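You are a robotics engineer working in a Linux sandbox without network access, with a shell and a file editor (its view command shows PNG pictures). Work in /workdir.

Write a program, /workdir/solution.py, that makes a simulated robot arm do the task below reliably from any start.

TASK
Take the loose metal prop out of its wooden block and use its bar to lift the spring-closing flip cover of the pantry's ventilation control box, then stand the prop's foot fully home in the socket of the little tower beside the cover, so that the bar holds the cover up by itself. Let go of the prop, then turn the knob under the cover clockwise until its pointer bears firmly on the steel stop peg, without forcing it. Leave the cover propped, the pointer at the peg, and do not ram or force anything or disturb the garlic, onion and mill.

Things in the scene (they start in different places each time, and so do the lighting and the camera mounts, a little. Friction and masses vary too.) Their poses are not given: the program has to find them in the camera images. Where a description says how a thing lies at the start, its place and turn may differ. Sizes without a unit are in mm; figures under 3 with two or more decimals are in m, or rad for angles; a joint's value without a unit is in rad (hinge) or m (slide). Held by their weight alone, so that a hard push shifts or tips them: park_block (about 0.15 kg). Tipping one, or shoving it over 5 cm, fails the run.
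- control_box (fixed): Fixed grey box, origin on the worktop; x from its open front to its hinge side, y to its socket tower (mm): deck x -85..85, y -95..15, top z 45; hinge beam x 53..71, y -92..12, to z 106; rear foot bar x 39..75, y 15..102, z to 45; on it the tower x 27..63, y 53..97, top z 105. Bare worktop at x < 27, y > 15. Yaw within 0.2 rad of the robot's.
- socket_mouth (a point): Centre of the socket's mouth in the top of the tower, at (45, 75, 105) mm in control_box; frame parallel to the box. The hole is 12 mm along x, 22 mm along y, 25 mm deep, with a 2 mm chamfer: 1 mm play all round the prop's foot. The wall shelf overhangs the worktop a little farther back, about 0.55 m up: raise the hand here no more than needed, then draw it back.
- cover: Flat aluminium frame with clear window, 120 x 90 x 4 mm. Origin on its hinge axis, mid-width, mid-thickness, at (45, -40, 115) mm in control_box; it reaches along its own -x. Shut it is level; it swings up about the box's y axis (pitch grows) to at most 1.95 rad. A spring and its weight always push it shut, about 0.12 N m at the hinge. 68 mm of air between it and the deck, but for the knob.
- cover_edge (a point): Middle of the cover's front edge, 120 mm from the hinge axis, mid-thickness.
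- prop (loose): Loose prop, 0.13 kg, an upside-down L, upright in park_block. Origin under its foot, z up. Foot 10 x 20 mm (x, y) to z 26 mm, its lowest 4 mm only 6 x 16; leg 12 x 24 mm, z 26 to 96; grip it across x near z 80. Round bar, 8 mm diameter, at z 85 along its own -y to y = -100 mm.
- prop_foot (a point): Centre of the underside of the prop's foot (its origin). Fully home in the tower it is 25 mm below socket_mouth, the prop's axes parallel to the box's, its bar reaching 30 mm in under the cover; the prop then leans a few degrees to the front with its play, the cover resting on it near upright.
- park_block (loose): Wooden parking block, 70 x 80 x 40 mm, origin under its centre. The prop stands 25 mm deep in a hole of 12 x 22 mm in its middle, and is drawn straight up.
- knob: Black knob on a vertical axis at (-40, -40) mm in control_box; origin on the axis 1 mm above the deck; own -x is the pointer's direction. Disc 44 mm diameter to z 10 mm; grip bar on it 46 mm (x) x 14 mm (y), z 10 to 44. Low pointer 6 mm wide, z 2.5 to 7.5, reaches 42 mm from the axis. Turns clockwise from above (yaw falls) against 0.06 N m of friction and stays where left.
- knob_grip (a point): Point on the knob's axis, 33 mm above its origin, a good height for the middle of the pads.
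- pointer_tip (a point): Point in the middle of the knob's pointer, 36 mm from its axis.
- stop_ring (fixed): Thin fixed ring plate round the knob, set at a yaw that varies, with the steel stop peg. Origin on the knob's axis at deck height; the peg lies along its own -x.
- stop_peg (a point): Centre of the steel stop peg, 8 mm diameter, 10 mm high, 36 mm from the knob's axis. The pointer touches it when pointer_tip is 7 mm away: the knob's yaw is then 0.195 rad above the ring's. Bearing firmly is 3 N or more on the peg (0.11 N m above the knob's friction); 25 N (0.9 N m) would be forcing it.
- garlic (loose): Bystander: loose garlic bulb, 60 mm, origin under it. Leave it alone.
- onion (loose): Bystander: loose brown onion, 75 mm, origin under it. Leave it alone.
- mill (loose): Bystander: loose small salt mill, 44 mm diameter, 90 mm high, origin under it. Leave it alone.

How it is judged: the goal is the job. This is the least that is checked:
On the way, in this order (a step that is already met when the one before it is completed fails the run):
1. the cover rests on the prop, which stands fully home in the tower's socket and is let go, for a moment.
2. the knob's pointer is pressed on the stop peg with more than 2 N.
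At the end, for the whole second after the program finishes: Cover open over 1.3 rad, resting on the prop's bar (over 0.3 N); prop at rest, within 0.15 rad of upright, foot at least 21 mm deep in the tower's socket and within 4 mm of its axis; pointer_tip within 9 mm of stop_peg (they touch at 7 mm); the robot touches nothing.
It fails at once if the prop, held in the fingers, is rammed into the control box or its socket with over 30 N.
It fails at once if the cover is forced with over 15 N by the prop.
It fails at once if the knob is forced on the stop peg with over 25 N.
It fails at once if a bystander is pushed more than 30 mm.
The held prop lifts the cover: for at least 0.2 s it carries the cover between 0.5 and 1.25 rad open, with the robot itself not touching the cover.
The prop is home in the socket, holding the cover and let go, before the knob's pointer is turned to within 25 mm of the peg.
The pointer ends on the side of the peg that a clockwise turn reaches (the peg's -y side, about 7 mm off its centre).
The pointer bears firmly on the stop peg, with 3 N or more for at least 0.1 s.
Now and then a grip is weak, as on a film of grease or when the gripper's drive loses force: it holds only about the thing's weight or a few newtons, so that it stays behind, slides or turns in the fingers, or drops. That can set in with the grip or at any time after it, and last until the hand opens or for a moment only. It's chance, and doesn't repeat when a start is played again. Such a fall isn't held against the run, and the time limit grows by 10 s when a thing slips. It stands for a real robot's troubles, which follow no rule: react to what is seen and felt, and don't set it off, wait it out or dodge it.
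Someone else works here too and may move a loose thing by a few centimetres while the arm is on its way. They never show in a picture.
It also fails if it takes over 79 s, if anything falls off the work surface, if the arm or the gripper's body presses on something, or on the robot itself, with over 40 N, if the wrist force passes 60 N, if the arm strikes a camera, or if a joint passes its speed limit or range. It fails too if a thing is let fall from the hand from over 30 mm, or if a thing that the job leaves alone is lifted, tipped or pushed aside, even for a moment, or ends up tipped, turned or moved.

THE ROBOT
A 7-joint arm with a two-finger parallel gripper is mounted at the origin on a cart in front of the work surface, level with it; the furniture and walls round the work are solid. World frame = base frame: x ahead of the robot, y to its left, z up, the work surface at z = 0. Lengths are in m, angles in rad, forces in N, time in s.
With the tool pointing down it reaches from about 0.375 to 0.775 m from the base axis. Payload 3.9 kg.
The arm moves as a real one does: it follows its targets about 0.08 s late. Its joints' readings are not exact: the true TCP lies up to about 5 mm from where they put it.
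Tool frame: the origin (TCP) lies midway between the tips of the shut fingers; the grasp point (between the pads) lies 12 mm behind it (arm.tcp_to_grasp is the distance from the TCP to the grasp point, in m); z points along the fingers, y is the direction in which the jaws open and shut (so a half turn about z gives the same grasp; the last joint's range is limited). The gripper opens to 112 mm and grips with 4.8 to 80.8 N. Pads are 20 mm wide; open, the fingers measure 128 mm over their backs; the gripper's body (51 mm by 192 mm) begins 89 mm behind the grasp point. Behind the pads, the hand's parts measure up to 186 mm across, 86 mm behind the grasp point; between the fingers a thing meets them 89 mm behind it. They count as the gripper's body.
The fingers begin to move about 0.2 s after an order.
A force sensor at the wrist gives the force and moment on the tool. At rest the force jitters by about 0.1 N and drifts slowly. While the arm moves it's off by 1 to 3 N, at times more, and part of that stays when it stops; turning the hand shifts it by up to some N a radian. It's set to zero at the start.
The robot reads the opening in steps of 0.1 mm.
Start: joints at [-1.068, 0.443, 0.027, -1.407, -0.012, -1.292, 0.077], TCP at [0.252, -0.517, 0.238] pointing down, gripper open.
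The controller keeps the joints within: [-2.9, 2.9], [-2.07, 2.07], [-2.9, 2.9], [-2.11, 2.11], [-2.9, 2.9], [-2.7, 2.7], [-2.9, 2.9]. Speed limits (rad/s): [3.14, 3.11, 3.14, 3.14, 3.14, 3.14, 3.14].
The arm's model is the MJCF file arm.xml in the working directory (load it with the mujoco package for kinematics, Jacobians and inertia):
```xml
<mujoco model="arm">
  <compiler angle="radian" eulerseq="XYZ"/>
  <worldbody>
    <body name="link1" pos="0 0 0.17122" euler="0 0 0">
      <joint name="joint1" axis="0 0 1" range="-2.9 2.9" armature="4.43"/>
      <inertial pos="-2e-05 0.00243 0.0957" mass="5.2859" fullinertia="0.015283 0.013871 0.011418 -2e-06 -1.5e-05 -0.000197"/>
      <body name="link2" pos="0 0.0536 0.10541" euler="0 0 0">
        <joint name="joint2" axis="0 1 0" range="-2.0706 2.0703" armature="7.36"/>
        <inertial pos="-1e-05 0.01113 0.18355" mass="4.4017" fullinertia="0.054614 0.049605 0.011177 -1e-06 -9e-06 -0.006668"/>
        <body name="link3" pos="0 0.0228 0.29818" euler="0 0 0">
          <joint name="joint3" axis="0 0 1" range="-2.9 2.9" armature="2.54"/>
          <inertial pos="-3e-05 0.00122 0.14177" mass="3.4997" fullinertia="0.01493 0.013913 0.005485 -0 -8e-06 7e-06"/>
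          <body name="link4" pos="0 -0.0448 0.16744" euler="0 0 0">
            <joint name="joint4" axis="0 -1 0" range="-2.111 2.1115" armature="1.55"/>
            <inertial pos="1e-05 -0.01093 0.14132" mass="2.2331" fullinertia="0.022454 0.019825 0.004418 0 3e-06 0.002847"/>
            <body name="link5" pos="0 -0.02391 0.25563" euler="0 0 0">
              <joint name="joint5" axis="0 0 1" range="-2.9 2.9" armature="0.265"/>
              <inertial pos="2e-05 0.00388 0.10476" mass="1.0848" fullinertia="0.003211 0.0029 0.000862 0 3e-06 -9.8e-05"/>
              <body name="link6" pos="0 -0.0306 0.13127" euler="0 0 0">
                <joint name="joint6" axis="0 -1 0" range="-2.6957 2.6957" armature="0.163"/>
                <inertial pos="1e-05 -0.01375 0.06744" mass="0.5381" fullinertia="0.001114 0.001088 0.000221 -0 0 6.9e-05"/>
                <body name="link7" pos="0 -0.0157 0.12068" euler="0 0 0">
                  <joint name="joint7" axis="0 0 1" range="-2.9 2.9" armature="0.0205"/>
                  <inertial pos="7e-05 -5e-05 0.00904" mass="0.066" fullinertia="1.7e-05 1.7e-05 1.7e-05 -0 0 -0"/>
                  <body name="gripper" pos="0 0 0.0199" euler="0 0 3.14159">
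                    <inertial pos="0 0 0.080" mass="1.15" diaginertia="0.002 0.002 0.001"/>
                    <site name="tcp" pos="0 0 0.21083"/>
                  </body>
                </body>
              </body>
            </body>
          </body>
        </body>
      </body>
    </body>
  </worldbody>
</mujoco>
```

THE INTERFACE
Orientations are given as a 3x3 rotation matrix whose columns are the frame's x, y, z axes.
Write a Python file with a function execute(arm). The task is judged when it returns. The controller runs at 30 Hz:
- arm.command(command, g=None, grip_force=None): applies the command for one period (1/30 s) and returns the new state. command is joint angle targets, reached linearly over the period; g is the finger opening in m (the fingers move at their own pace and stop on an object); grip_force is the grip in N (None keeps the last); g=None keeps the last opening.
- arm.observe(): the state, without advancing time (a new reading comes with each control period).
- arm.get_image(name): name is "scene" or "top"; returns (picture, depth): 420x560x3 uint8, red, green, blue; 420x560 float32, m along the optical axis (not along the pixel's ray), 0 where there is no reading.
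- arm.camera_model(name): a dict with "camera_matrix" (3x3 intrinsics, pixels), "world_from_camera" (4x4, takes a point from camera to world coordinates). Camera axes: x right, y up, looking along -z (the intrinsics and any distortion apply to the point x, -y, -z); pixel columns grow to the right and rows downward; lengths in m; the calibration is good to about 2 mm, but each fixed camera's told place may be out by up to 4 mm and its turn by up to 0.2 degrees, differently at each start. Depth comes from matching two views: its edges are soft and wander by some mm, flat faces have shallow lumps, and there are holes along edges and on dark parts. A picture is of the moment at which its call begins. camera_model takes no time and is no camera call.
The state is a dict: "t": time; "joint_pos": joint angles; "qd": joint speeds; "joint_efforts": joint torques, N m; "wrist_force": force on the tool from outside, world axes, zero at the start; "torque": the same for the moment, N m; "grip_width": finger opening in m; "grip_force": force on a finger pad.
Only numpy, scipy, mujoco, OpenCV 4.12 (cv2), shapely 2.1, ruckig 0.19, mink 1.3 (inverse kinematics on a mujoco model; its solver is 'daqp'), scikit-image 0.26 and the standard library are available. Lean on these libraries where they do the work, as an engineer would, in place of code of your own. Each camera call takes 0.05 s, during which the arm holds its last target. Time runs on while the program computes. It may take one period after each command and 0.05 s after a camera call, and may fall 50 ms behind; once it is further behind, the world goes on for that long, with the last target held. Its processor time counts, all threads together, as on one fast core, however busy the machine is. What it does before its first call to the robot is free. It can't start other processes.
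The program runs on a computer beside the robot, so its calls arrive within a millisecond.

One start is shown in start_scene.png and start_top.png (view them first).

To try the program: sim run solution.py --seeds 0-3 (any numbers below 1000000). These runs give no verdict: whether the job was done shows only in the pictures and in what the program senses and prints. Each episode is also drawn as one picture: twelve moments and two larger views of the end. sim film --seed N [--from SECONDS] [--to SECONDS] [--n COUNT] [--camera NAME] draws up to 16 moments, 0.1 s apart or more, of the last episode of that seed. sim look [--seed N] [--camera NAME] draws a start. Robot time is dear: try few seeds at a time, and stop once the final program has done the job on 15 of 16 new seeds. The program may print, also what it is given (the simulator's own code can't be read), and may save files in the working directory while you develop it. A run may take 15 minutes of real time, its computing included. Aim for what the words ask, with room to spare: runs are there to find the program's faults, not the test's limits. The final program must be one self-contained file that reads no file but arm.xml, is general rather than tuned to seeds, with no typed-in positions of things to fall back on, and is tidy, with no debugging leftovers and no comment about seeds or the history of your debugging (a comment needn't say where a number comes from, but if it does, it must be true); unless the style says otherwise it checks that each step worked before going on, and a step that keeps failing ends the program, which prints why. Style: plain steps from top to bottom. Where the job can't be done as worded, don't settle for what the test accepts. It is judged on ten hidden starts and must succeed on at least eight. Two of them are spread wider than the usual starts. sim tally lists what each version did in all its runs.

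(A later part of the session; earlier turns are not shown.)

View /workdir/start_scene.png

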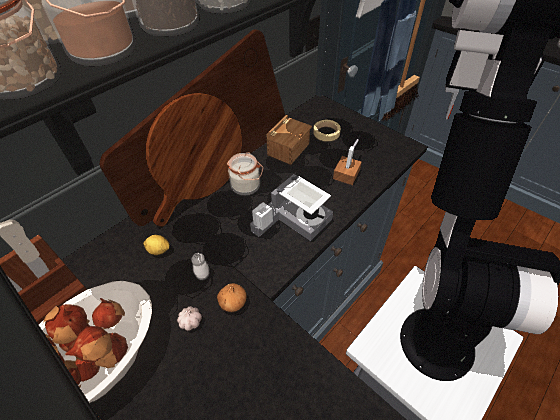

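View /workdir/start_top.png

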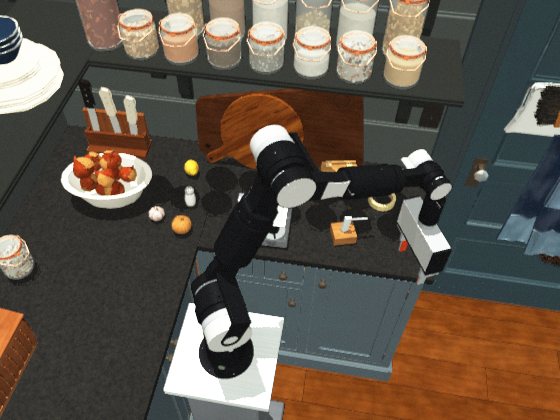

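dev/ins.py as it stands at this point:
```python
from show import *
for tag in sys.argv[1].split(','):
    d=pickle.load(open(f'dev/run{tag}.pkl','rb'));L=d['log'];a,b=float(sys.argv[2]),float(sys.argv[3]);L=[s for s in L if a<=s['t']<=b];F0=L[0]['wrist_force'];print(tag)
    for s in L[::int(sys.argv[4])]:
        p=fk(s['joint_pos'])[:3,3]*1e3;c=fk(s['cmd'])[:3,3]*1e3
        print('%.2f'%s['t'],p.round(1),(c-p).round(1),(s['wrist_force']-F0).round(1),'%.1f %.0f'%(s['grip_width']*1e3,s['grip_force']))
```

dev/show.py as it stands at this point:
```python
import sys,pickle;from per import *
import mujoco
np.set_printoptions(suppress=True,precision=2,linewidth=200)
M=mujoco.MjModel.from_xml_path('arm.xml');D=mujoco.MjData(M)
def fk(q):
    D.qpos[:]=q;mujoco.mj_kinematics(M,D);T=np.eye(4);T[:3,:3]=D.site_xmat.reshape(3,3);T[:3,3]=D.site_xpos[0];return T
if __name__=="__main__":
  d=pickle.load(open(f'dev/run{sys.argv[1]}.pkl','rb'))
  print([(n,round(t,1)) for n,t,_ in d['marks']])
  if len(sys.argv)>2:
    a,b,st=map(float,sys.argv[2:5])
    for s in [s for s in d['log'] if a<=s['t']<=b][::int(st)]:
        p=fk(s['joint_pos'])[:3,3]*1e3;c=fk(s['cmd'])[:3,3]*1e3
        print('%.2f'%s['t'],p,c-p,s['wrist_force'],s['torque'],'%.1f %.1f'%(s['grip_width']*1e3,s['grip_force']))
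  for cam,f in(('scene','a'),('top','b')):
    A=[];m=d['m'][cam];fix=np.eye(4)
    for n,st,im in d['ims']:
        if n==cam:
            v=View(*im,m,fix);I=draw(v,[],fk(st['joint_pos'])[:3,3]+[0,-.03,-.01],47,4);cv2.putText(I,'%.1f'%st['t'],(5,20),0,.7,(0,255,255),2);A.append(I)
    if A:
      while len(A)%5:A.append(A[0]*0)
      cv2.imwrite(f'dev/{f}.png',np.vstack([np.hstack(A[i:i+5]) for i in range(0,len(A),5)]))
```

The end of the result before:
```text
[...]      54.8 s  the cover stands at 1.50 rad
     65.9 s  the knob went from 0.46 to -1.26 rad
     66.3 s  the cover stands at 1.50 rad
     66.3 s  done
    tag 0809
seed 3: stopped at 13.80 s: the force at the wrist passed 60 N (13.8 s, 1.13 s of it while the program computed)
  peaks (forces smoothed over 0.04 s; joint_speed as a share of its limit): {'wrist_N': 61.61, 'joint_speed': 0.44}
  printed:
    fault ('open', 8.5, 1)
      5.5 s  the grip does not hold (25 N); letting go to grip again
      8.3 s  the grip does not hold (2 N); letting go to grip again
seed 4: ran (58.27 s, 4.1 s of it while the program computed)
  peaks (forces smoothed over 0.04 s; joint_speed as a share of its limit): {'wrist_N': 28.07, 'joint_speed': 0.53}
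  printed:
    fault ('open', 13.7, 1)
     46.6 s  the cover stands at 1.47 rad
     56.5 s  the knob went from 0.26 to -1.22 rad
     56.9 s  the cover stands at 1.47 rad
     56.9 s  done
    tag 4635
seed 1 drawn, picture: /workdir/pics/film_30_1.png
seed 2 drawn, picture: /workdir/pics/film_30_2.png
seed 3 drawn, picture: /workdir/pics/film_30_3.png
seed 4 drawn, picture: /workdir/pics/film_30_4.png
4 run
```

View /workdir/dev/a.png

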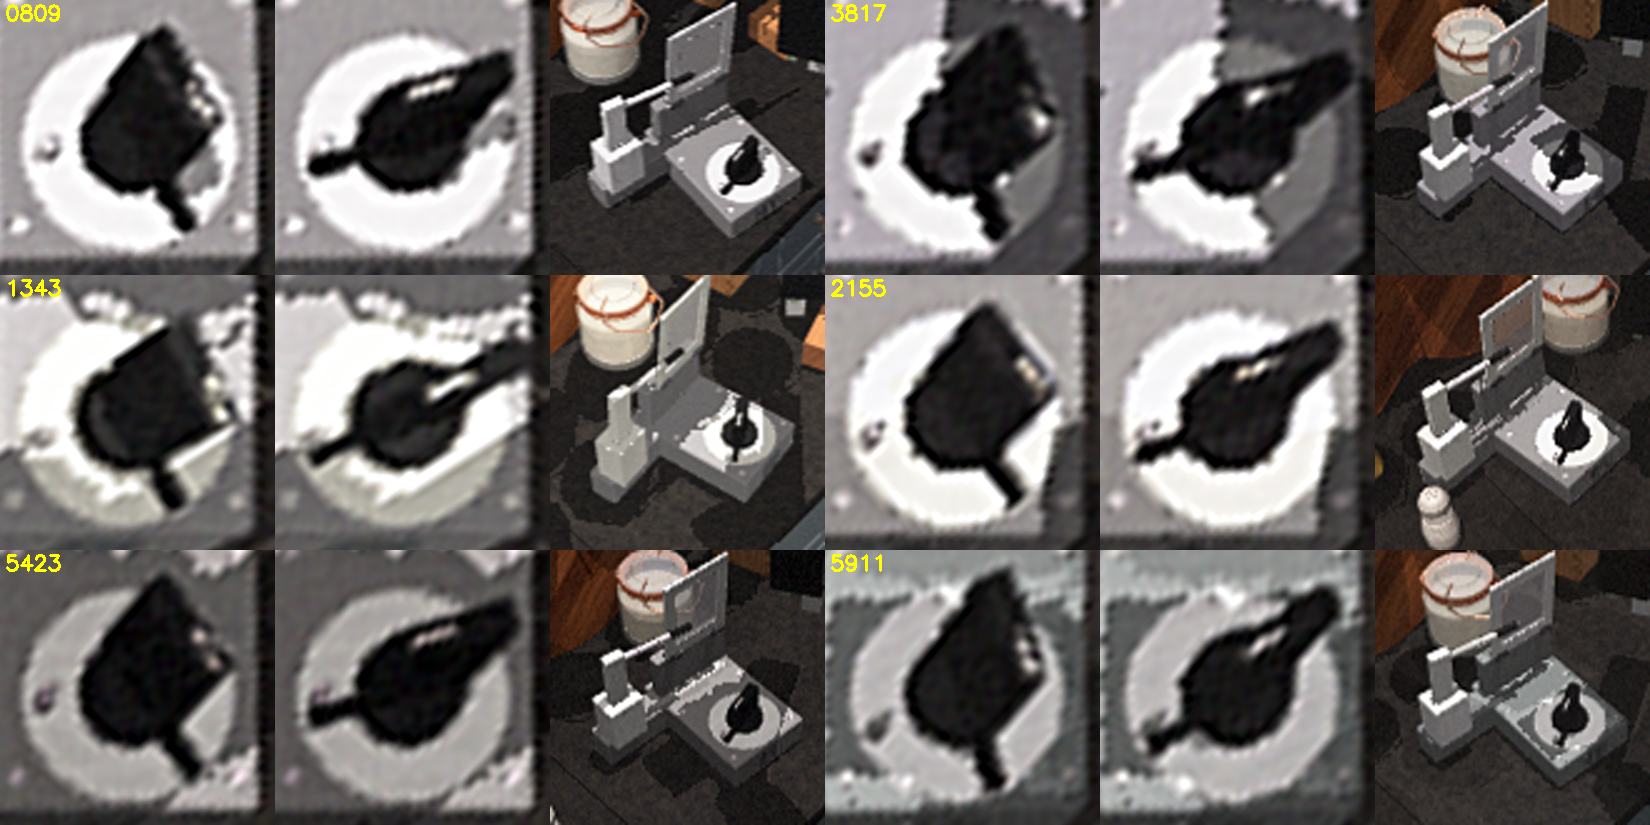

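```bash
cd /workdir; python dev/ins.py 4635 13.4 24 6; python dev/show.py 4635; cp dev/a.png dev/c.png;  python dev/ins.py 0809 14 18 3; python dev/show.py 0809; sim film --seed 3 --from 7 --to 13.8 --n 12
```

View /workdir/dev/c.png

View /workdir/dev/b.png

```text
4635
13.41 [509.   96.9 117.6] [ 3.6 -0.3  7. ] [0. 0. 0.] 11.6 65
13.61 [518.2  95.6 134.7] [ 3.3 -0.4  5.4] [ 0.3 -0.2 -0.2] 11.6 65
13.81 [529.9  94.  150.8] [ 4.4 -0.9  1.3] [ 0.  -0.9 -0.1] 11.6 65
14.01 [544.1  91.9 162.1] [-0.3 -0.3 -2.8] [ 0.7 -0.2  2.7] 11.6 65
14.65 [544.6  91.5 159.9] [-0.8  0.1 -0.6] [-0.4 -0.3  1.2] 11.6 65
14.85 [543.   91.1 158.8] [-1.3  0.8 -3.3] [-0.3 -0.5  1.5] 11.6 65
15.05 [537.3  90.4 147.8] [-2.7  2.7 -5.3] [-0.1 -0.8  0.8] 11.6 65
15.25 [529.3  92.8 133.1] [-2.4  1.5 -4.6] [ 0.2 -1.   0.8] 11.6 65
15.45 [521.8  95.2 119.2] [-2.6  0.3 -4.7] [ 0.5 -0.4  0.9] 11.6 65
15.65 [514.2  96.9 105.2] [-2.6 -0.2 -4.7] [ 0.9 -0.4  0.4] 11.6 65
15.85 [506.6  98.   91.3] [-2.6 -0.  -4.8] [ 1.  -0.8  0.8] 11.6 65
16.05 [500.  100.7  79.4] [ 0.1  3.9 -1.6] [ 0.  -1.3  0.9] 11.6 65
16.25 [499.2 114.   75.8] [3.1 6.2 1.7] [-0.2 -1.   1.3] 11.6 65
16.45 [503.8 130.8  77. ] [1.  4.4 0.5] [ 1.  -0.2  1.8] 11.6 65
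16.65 [505.5 140.6  77.2] [ 0.1 -0.   0.3] [ 1.3 -0.2  1.4] 11.6 65
16.85 [505.5 140.9  77.2] [ 0.2 -0.3  0.3] [ 1.  -0.8  1.6] 11.6 65
17.49 [505.4 140.9  77.3] [ 0.2 -0.3  0.8] [ 1.1 -0.5  1.5] 11.6 65
17.69 [504.1 140.2  81.1] [ 1.9 -0.  10.8] [ 1.2 -0.4  0.4] 11.6 65
17.89 [505.9 140.4 105.9] [ 0.5 -0.7  9.8] [0.8 0.3 1.5] 11.6 65
18.09 [506.8 139.8 131.7] [ 0.1 -0.5  8. ] [ 1.4 -1.1  1.9] 11.6 65
18.29 [507.3 138.9 155.4] [ 0.  -0.1  6.7] [ 0.5 -0.8  0.7] 11.6 65
18.49 [507.9 138.7 169.6] [-0.5 -0.1 -0.1] [ 0.8 -0.6  2.1] 11.6 65
18.69 [507.6 138.6 170.1] [-0.1  0.  -0.5] [ 0.8 -0.7  1.6] 11.6 65
19.34 [507.6 138.6 170.1] [ 0.4 -0.5 -0.5] [ 0.8 -0.7  1.5] 11.6 65
19.54 [512.6 134.4 172.2] [ 4.3 -4.7 -2.7] [0.2 0.2 1.8] 11.6 65
19.74 [526.6 120.9 170.8] [ 4.8 -4.9 -1.2] [ 0.3 -0.9  1.1] 11.6 65
19.94 [540.9 107.  169.6] [ 5.  -4.7 -0. ] [ 1.1 -0.5  1.4] 11.6 65
20.14 [554.8  94.  169.4] [ 3.2 -3.3  0.2] [ 1.4 -0.2  1.9] 11.6 65
20.34 [560.2  88.7 169.1] [ 0.1 -0.1  0.5] [ 1.  -0.9  1.6] 11.6 65
20.54 [561.2  89.  169.8] [ 2.3 -0.8 -0.3] [ 0.5 -0.9  1.7] 11.6 65
20.74 [569.6  87.8 170. ] [ 3.4 -1.2 -0.4] [ 0.5 -0.7  1.6] 11.6 65
20.94 [579.5  85.7 169.4] [ 3.4 -0.7  0.2] [ 0.4 -0.7  1.3] 11.6 65
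21.14 [589.4  84.  169.5] [ 3.4 -0.6  0.1] [ 0.6 -0.4  1.9] 11.6 65
21.34 [598.2  82.6 169.4] [ 1.2 -0.2  0.2] [ 1.1 -0.4  1.5] 11.6 65
21.54 [599.8  82.2 169.2] [-0.   0.1  0.3] [ 0.7 -0.6  1.4] 11.6 65
21.74 [599.8  82.3 169.2] [-0.   0.1  0.3] [ 0.8 -0.3  1.8] 11.6 65
21.94 [599.8  82.2 169.2] [-0.   0.1 -1.2] [ 0.8 -0.4  1.8] 11.6 65
22.14 [600.7  82.4 169.2] [-1.  -0.1 -2.8] [ 1.  -0.5  2.1] 11.6 65
22.34 [600.3  82.4 166.1] [-0.5 -0.  -1.3] [ 1.1 -0.5  1.5] 11.6 65
22.54 [599.9  82.3 163.9] [-0.1  0.  -0.7] [ 1.  -0.3  1.6] 11.6 65
22.74 [599.8  82.4 162.2] [-0.  -0.  -0.6] [ 0.8 -0.5  1.8] 11.6 65
22.94 [599.9  82.1 160.6] [-0.1  0.2 -0.6] [ 1.1 -0.8  1.5] 11.6 65
23.14 [599.8  82.1 159. ] [-0.1  0.2 -0.6] [ 0.9 -0.6  1.8] 11.6 65
23.34 [599.8  82.2 157.4] [-0.   0.2 -0.6] [ 0.8 -0.6  1.8] 11.6 65
23.54 [599.8  82.2 155.8] [-0.   0.2 -0.6] [ 0.8 -0.6  1.6] 11.6 65
23.74 [599.8  82.2 154.2] [-0.   0.2 -0.8] [ 0.6 -0.7  1.7] 11.6 65
23.94 [599.8  82.2 151.3] [-0.   0.1 -1.1] [ 0.7 -0.6  1.6] 11.6 65
[]
0809
14.03 [447.5 106.4 111.2] [ 3.8 -0.   6.9] [0. 0. 0.] 11.6 65
14.12 [451.9 106.  118.9] [ 3.7 -0.3  7. ] [0.6 0.3 0.4] 11.6 65
14.22 [456.7 105.4 127.6] [ 3.2 -0.3  6.2] [-0.1  0.1  0.6] 11.6 65
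14.32 [461.3 104.8 136. ] [ 3.2 -0.4  5.4] [0.9 0.5 0.2] 11.6 65
14.43 [466.2 104.2 143.2] [ 0.1 -0.1  0.5] [1.2 0.1 2.3] 12.6 5
14.53 [467.2 104.1 144.3] [-0.9  0.  -0.7] [-0.1  0.6  0.6] 12.7 5
15.10 [467.2 104.  144.3] [-0.9  0.1 -0.7] [1.  0.3 1.9] 12.0 5
15.20 [467.2 104.  144.3] [-1.1  0.1 -1.3] [1.2 0.2 1.8] 12.0 5
15.30 [466.2 103.7 143.6] [-1.6  0.6 -4. ] [0.8 0.2 2.5] 12.0 5
15.40 [464.6 103.3 140.1] [-2.8  1.5 -6.7] [1.4 0.1 2.7] 12.0 5
15.50 [462.1 103.1 134.3] [-3.5  2.2 -8.3] [0.9 0.2 2.7] 12.0 5
15.60 [458.5 103.9 126.3] [-3.1  1.8 -7.5] [ 0.8 -0.2  2.3] 12.0 5
15.70 [454.8 105.1 117.8] [-2.6  1.2 -6.4] [1.3 0.2 2.5] 12.0 5
15.80 [451.2 106.2 109.7] [-2.2  0.6 -5.6] [1.3 0.6 2.5] 12.0 5
15.90 [447.8 107.1 102. ] [-2.   0.2 -5.2] [1.2 0.4 2.8] 12.0 5
16.00 [444.5 107.9  94.5] [-1.9 -0.1 -5. ] [ 1.1 -0.4  2.1] 12.0 5
16.10 [441.5 108.7  87.2] [-1.6  0.4 -4.3] [1.  0.6 2.9] 12.0 5
16.20 [438.8 110.4  81.3] [ 0.1  2.9 -2. ] [ 1.2 -0.7  2.2] 12.0 5
16.30 [437.8 114.9  78.3] [2.  5.7 0.4] [ 1.9 -0.2  2.8] 12.0 5
16.40 [437.2 122.1  76.9] [3.8 6.5 1.8] [ 1.  -0.6  2.2] 12.0 5
16.50 [440.8 131.1  77.7] [1.4 5.3 1.1] [ 1.8 -0.2  1.9] 12.0 5
16.60 [442.4 139.   78.2] [0.8 3.7 0.6] [1.  0.  2.1] 12.0 5
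16.70 [443.3 144.5  78.3] [0.4 1.2 0.4] [1.  0.5 2.1] 12.0 5
16.80 [443.6 146.5  78.4] [ 0.2 -0.5  0.4] [1.  0.1 1.9] 12.0 5
16.90 [443.5 146.5  78.5] [ 0.2 -0.4  0.3] [ 1.1 -0.3  2.1] 12.0 5
17.00 [443.4 146.4  78.5] [ 0.3 -0.4  0.3] [ 1.1 -0.3  1.8] 12.0 5
17.52 [443.5 146.5  78.6] [ 0.2 -0.4  0.2] [ 1.1 -0.2  2. ] 12.0 5
17.62 [443.5 146.   78.8] [0.2 0.1 1.4] [ 1.1 -0.1  2. ] 12.0 5
17.72 [443.7 144.2  81.2] [0.1 2.  4.7] [ 1.1 -0.7  1.1] 12.0 5
17.82 [443.9 143.6  88.3] [0.1 2.7 7.5] [ 1.6 -0.3  1.2] 12.0 5
17.92 [444.5 144.2  99.6] [-0.4  2.3  7.4] [ 1.1 -0.6  1.9] 12.0 5
[]
picture: /workdir/pics/part_0_3.png
```

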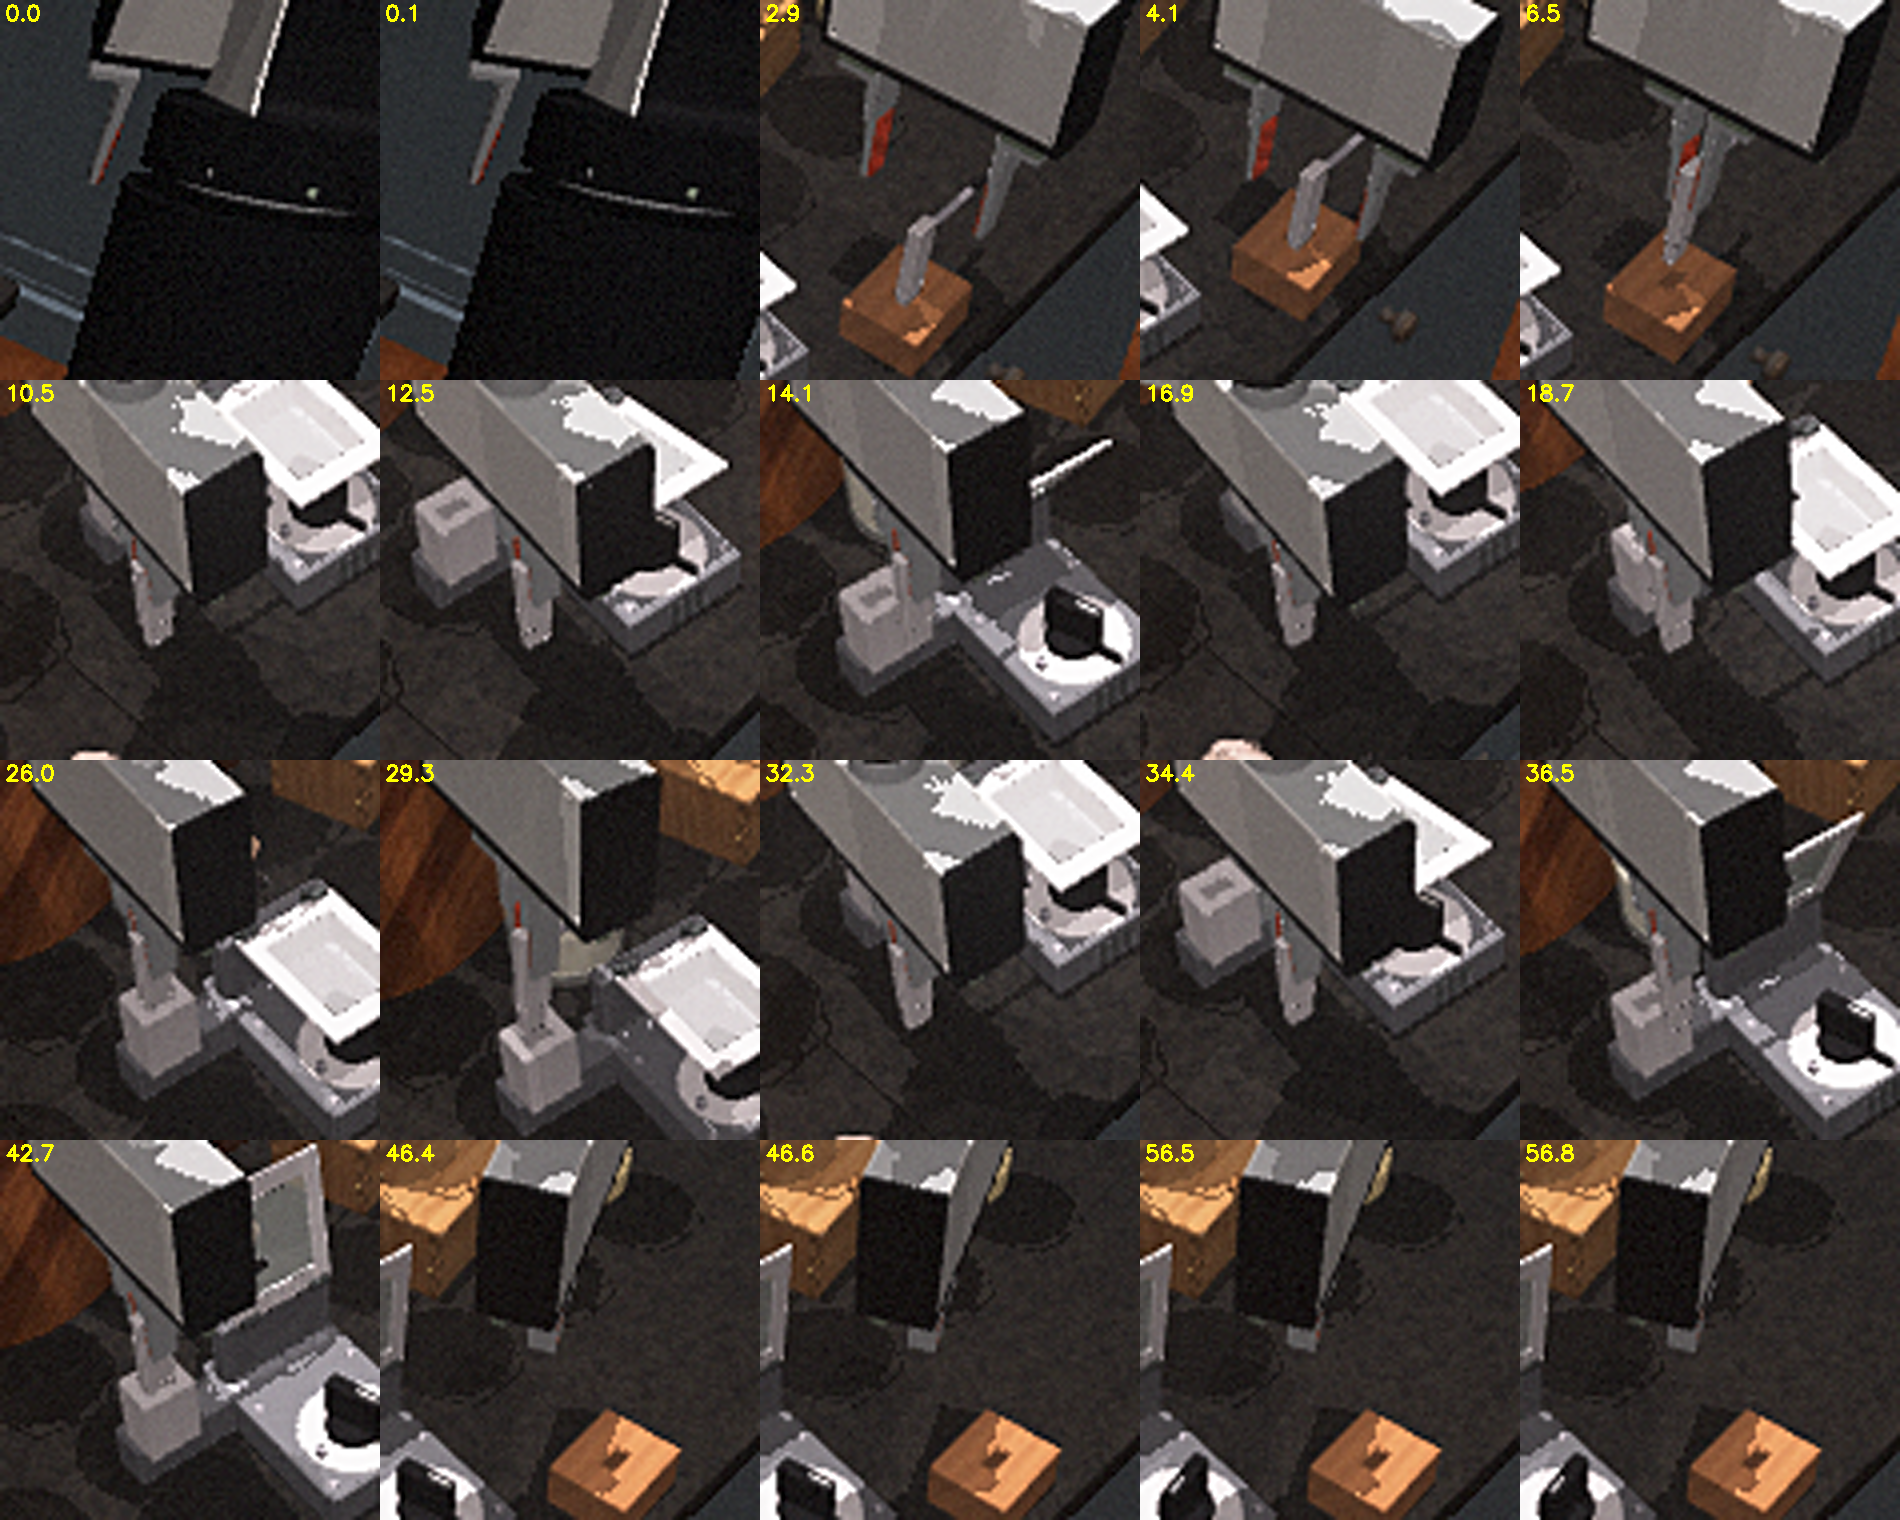

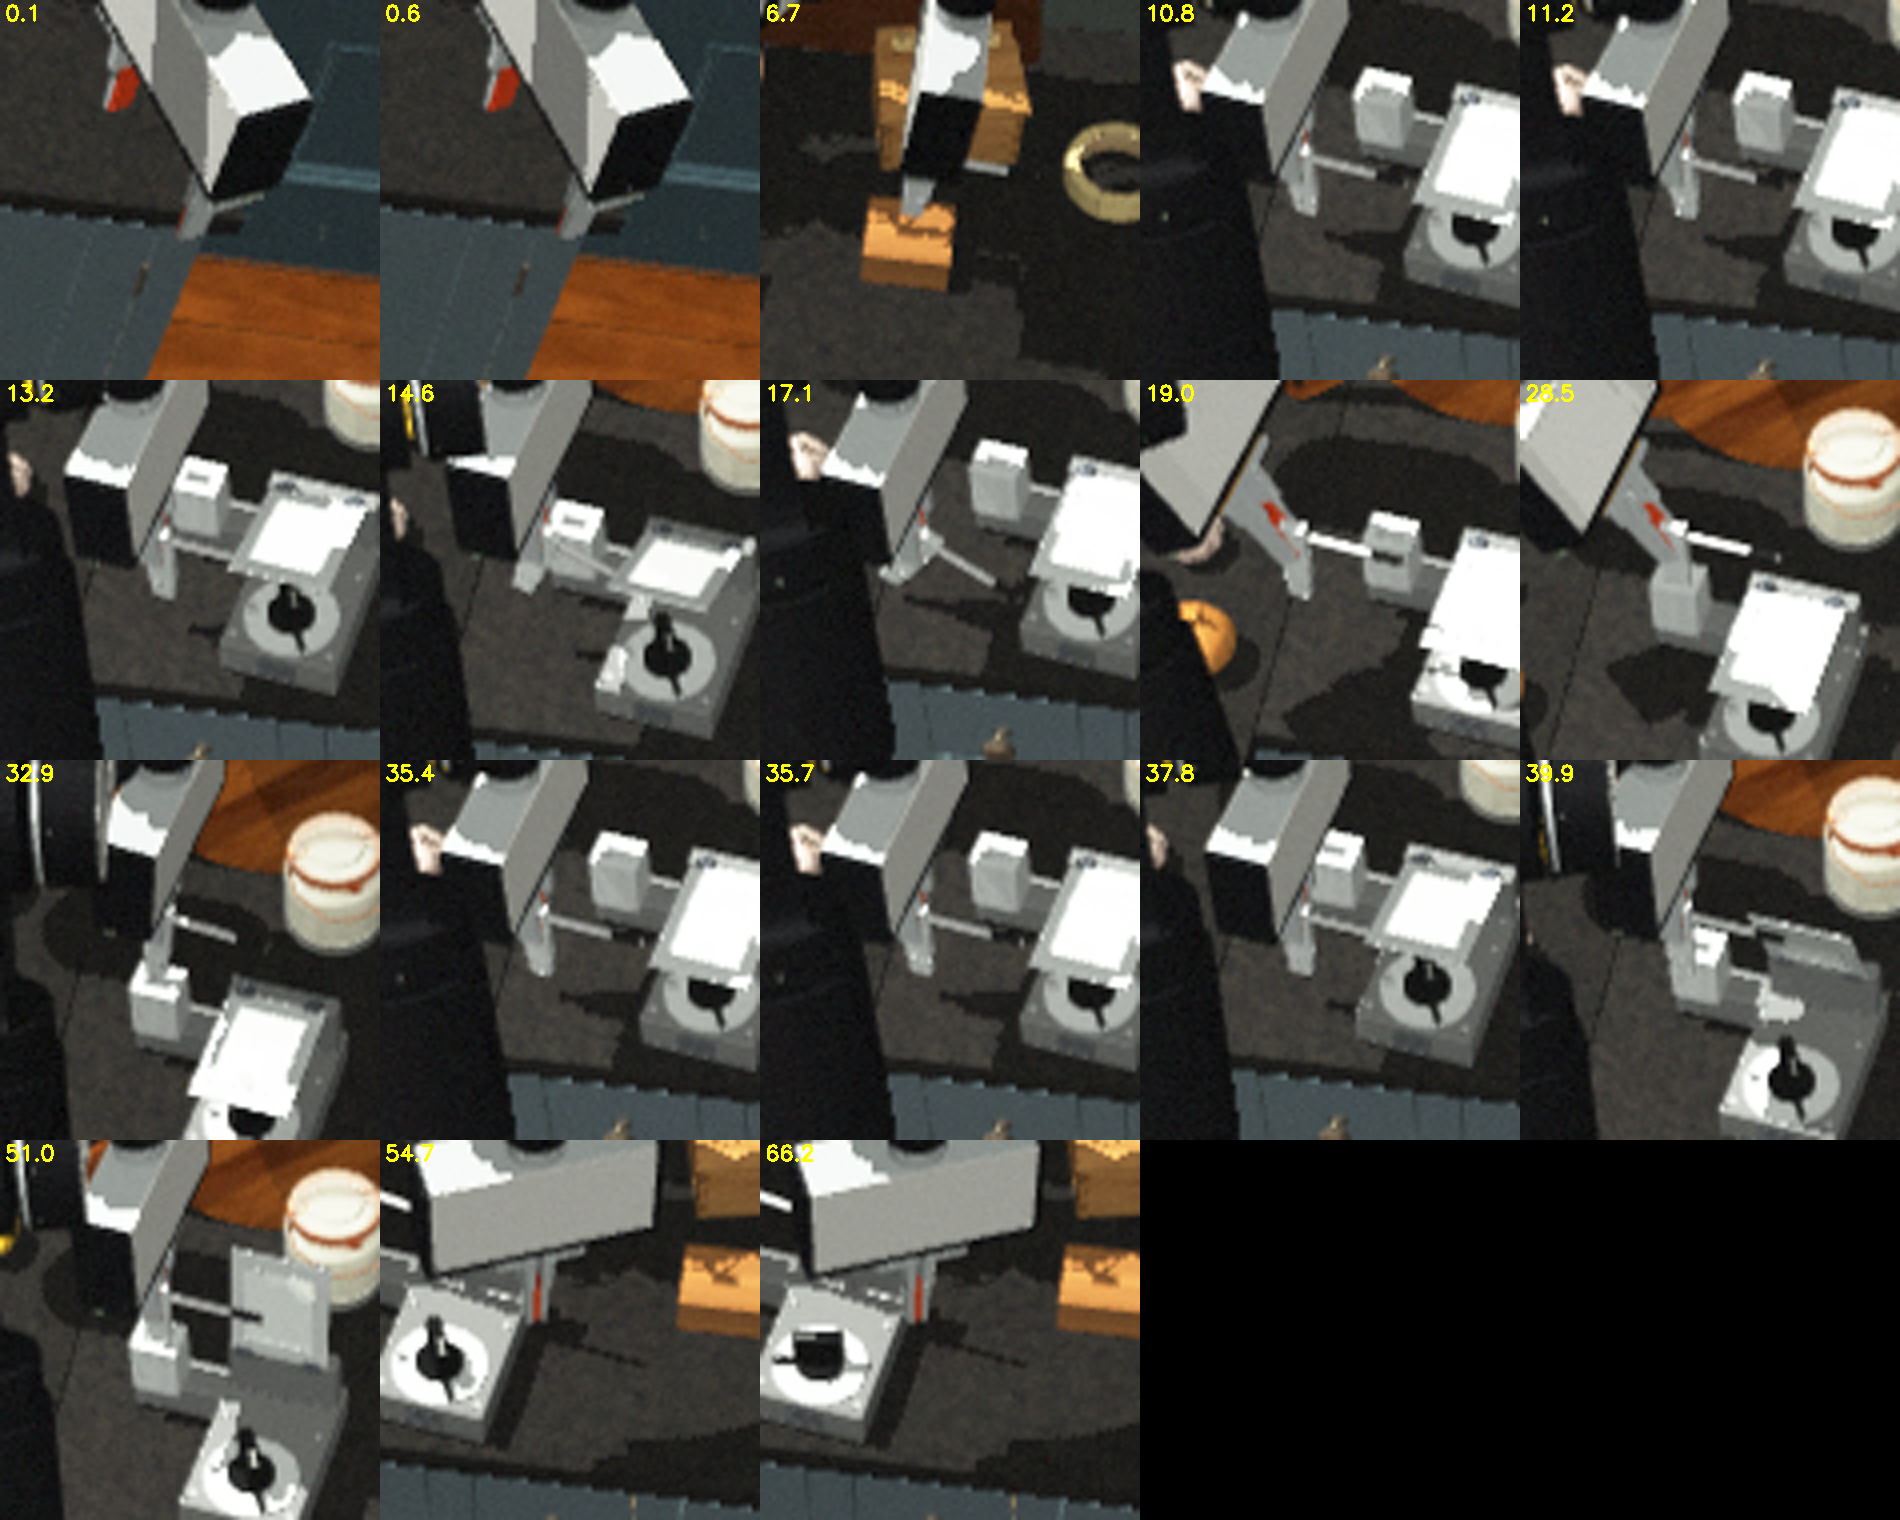

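View /workdir/pics/part_0_3.png

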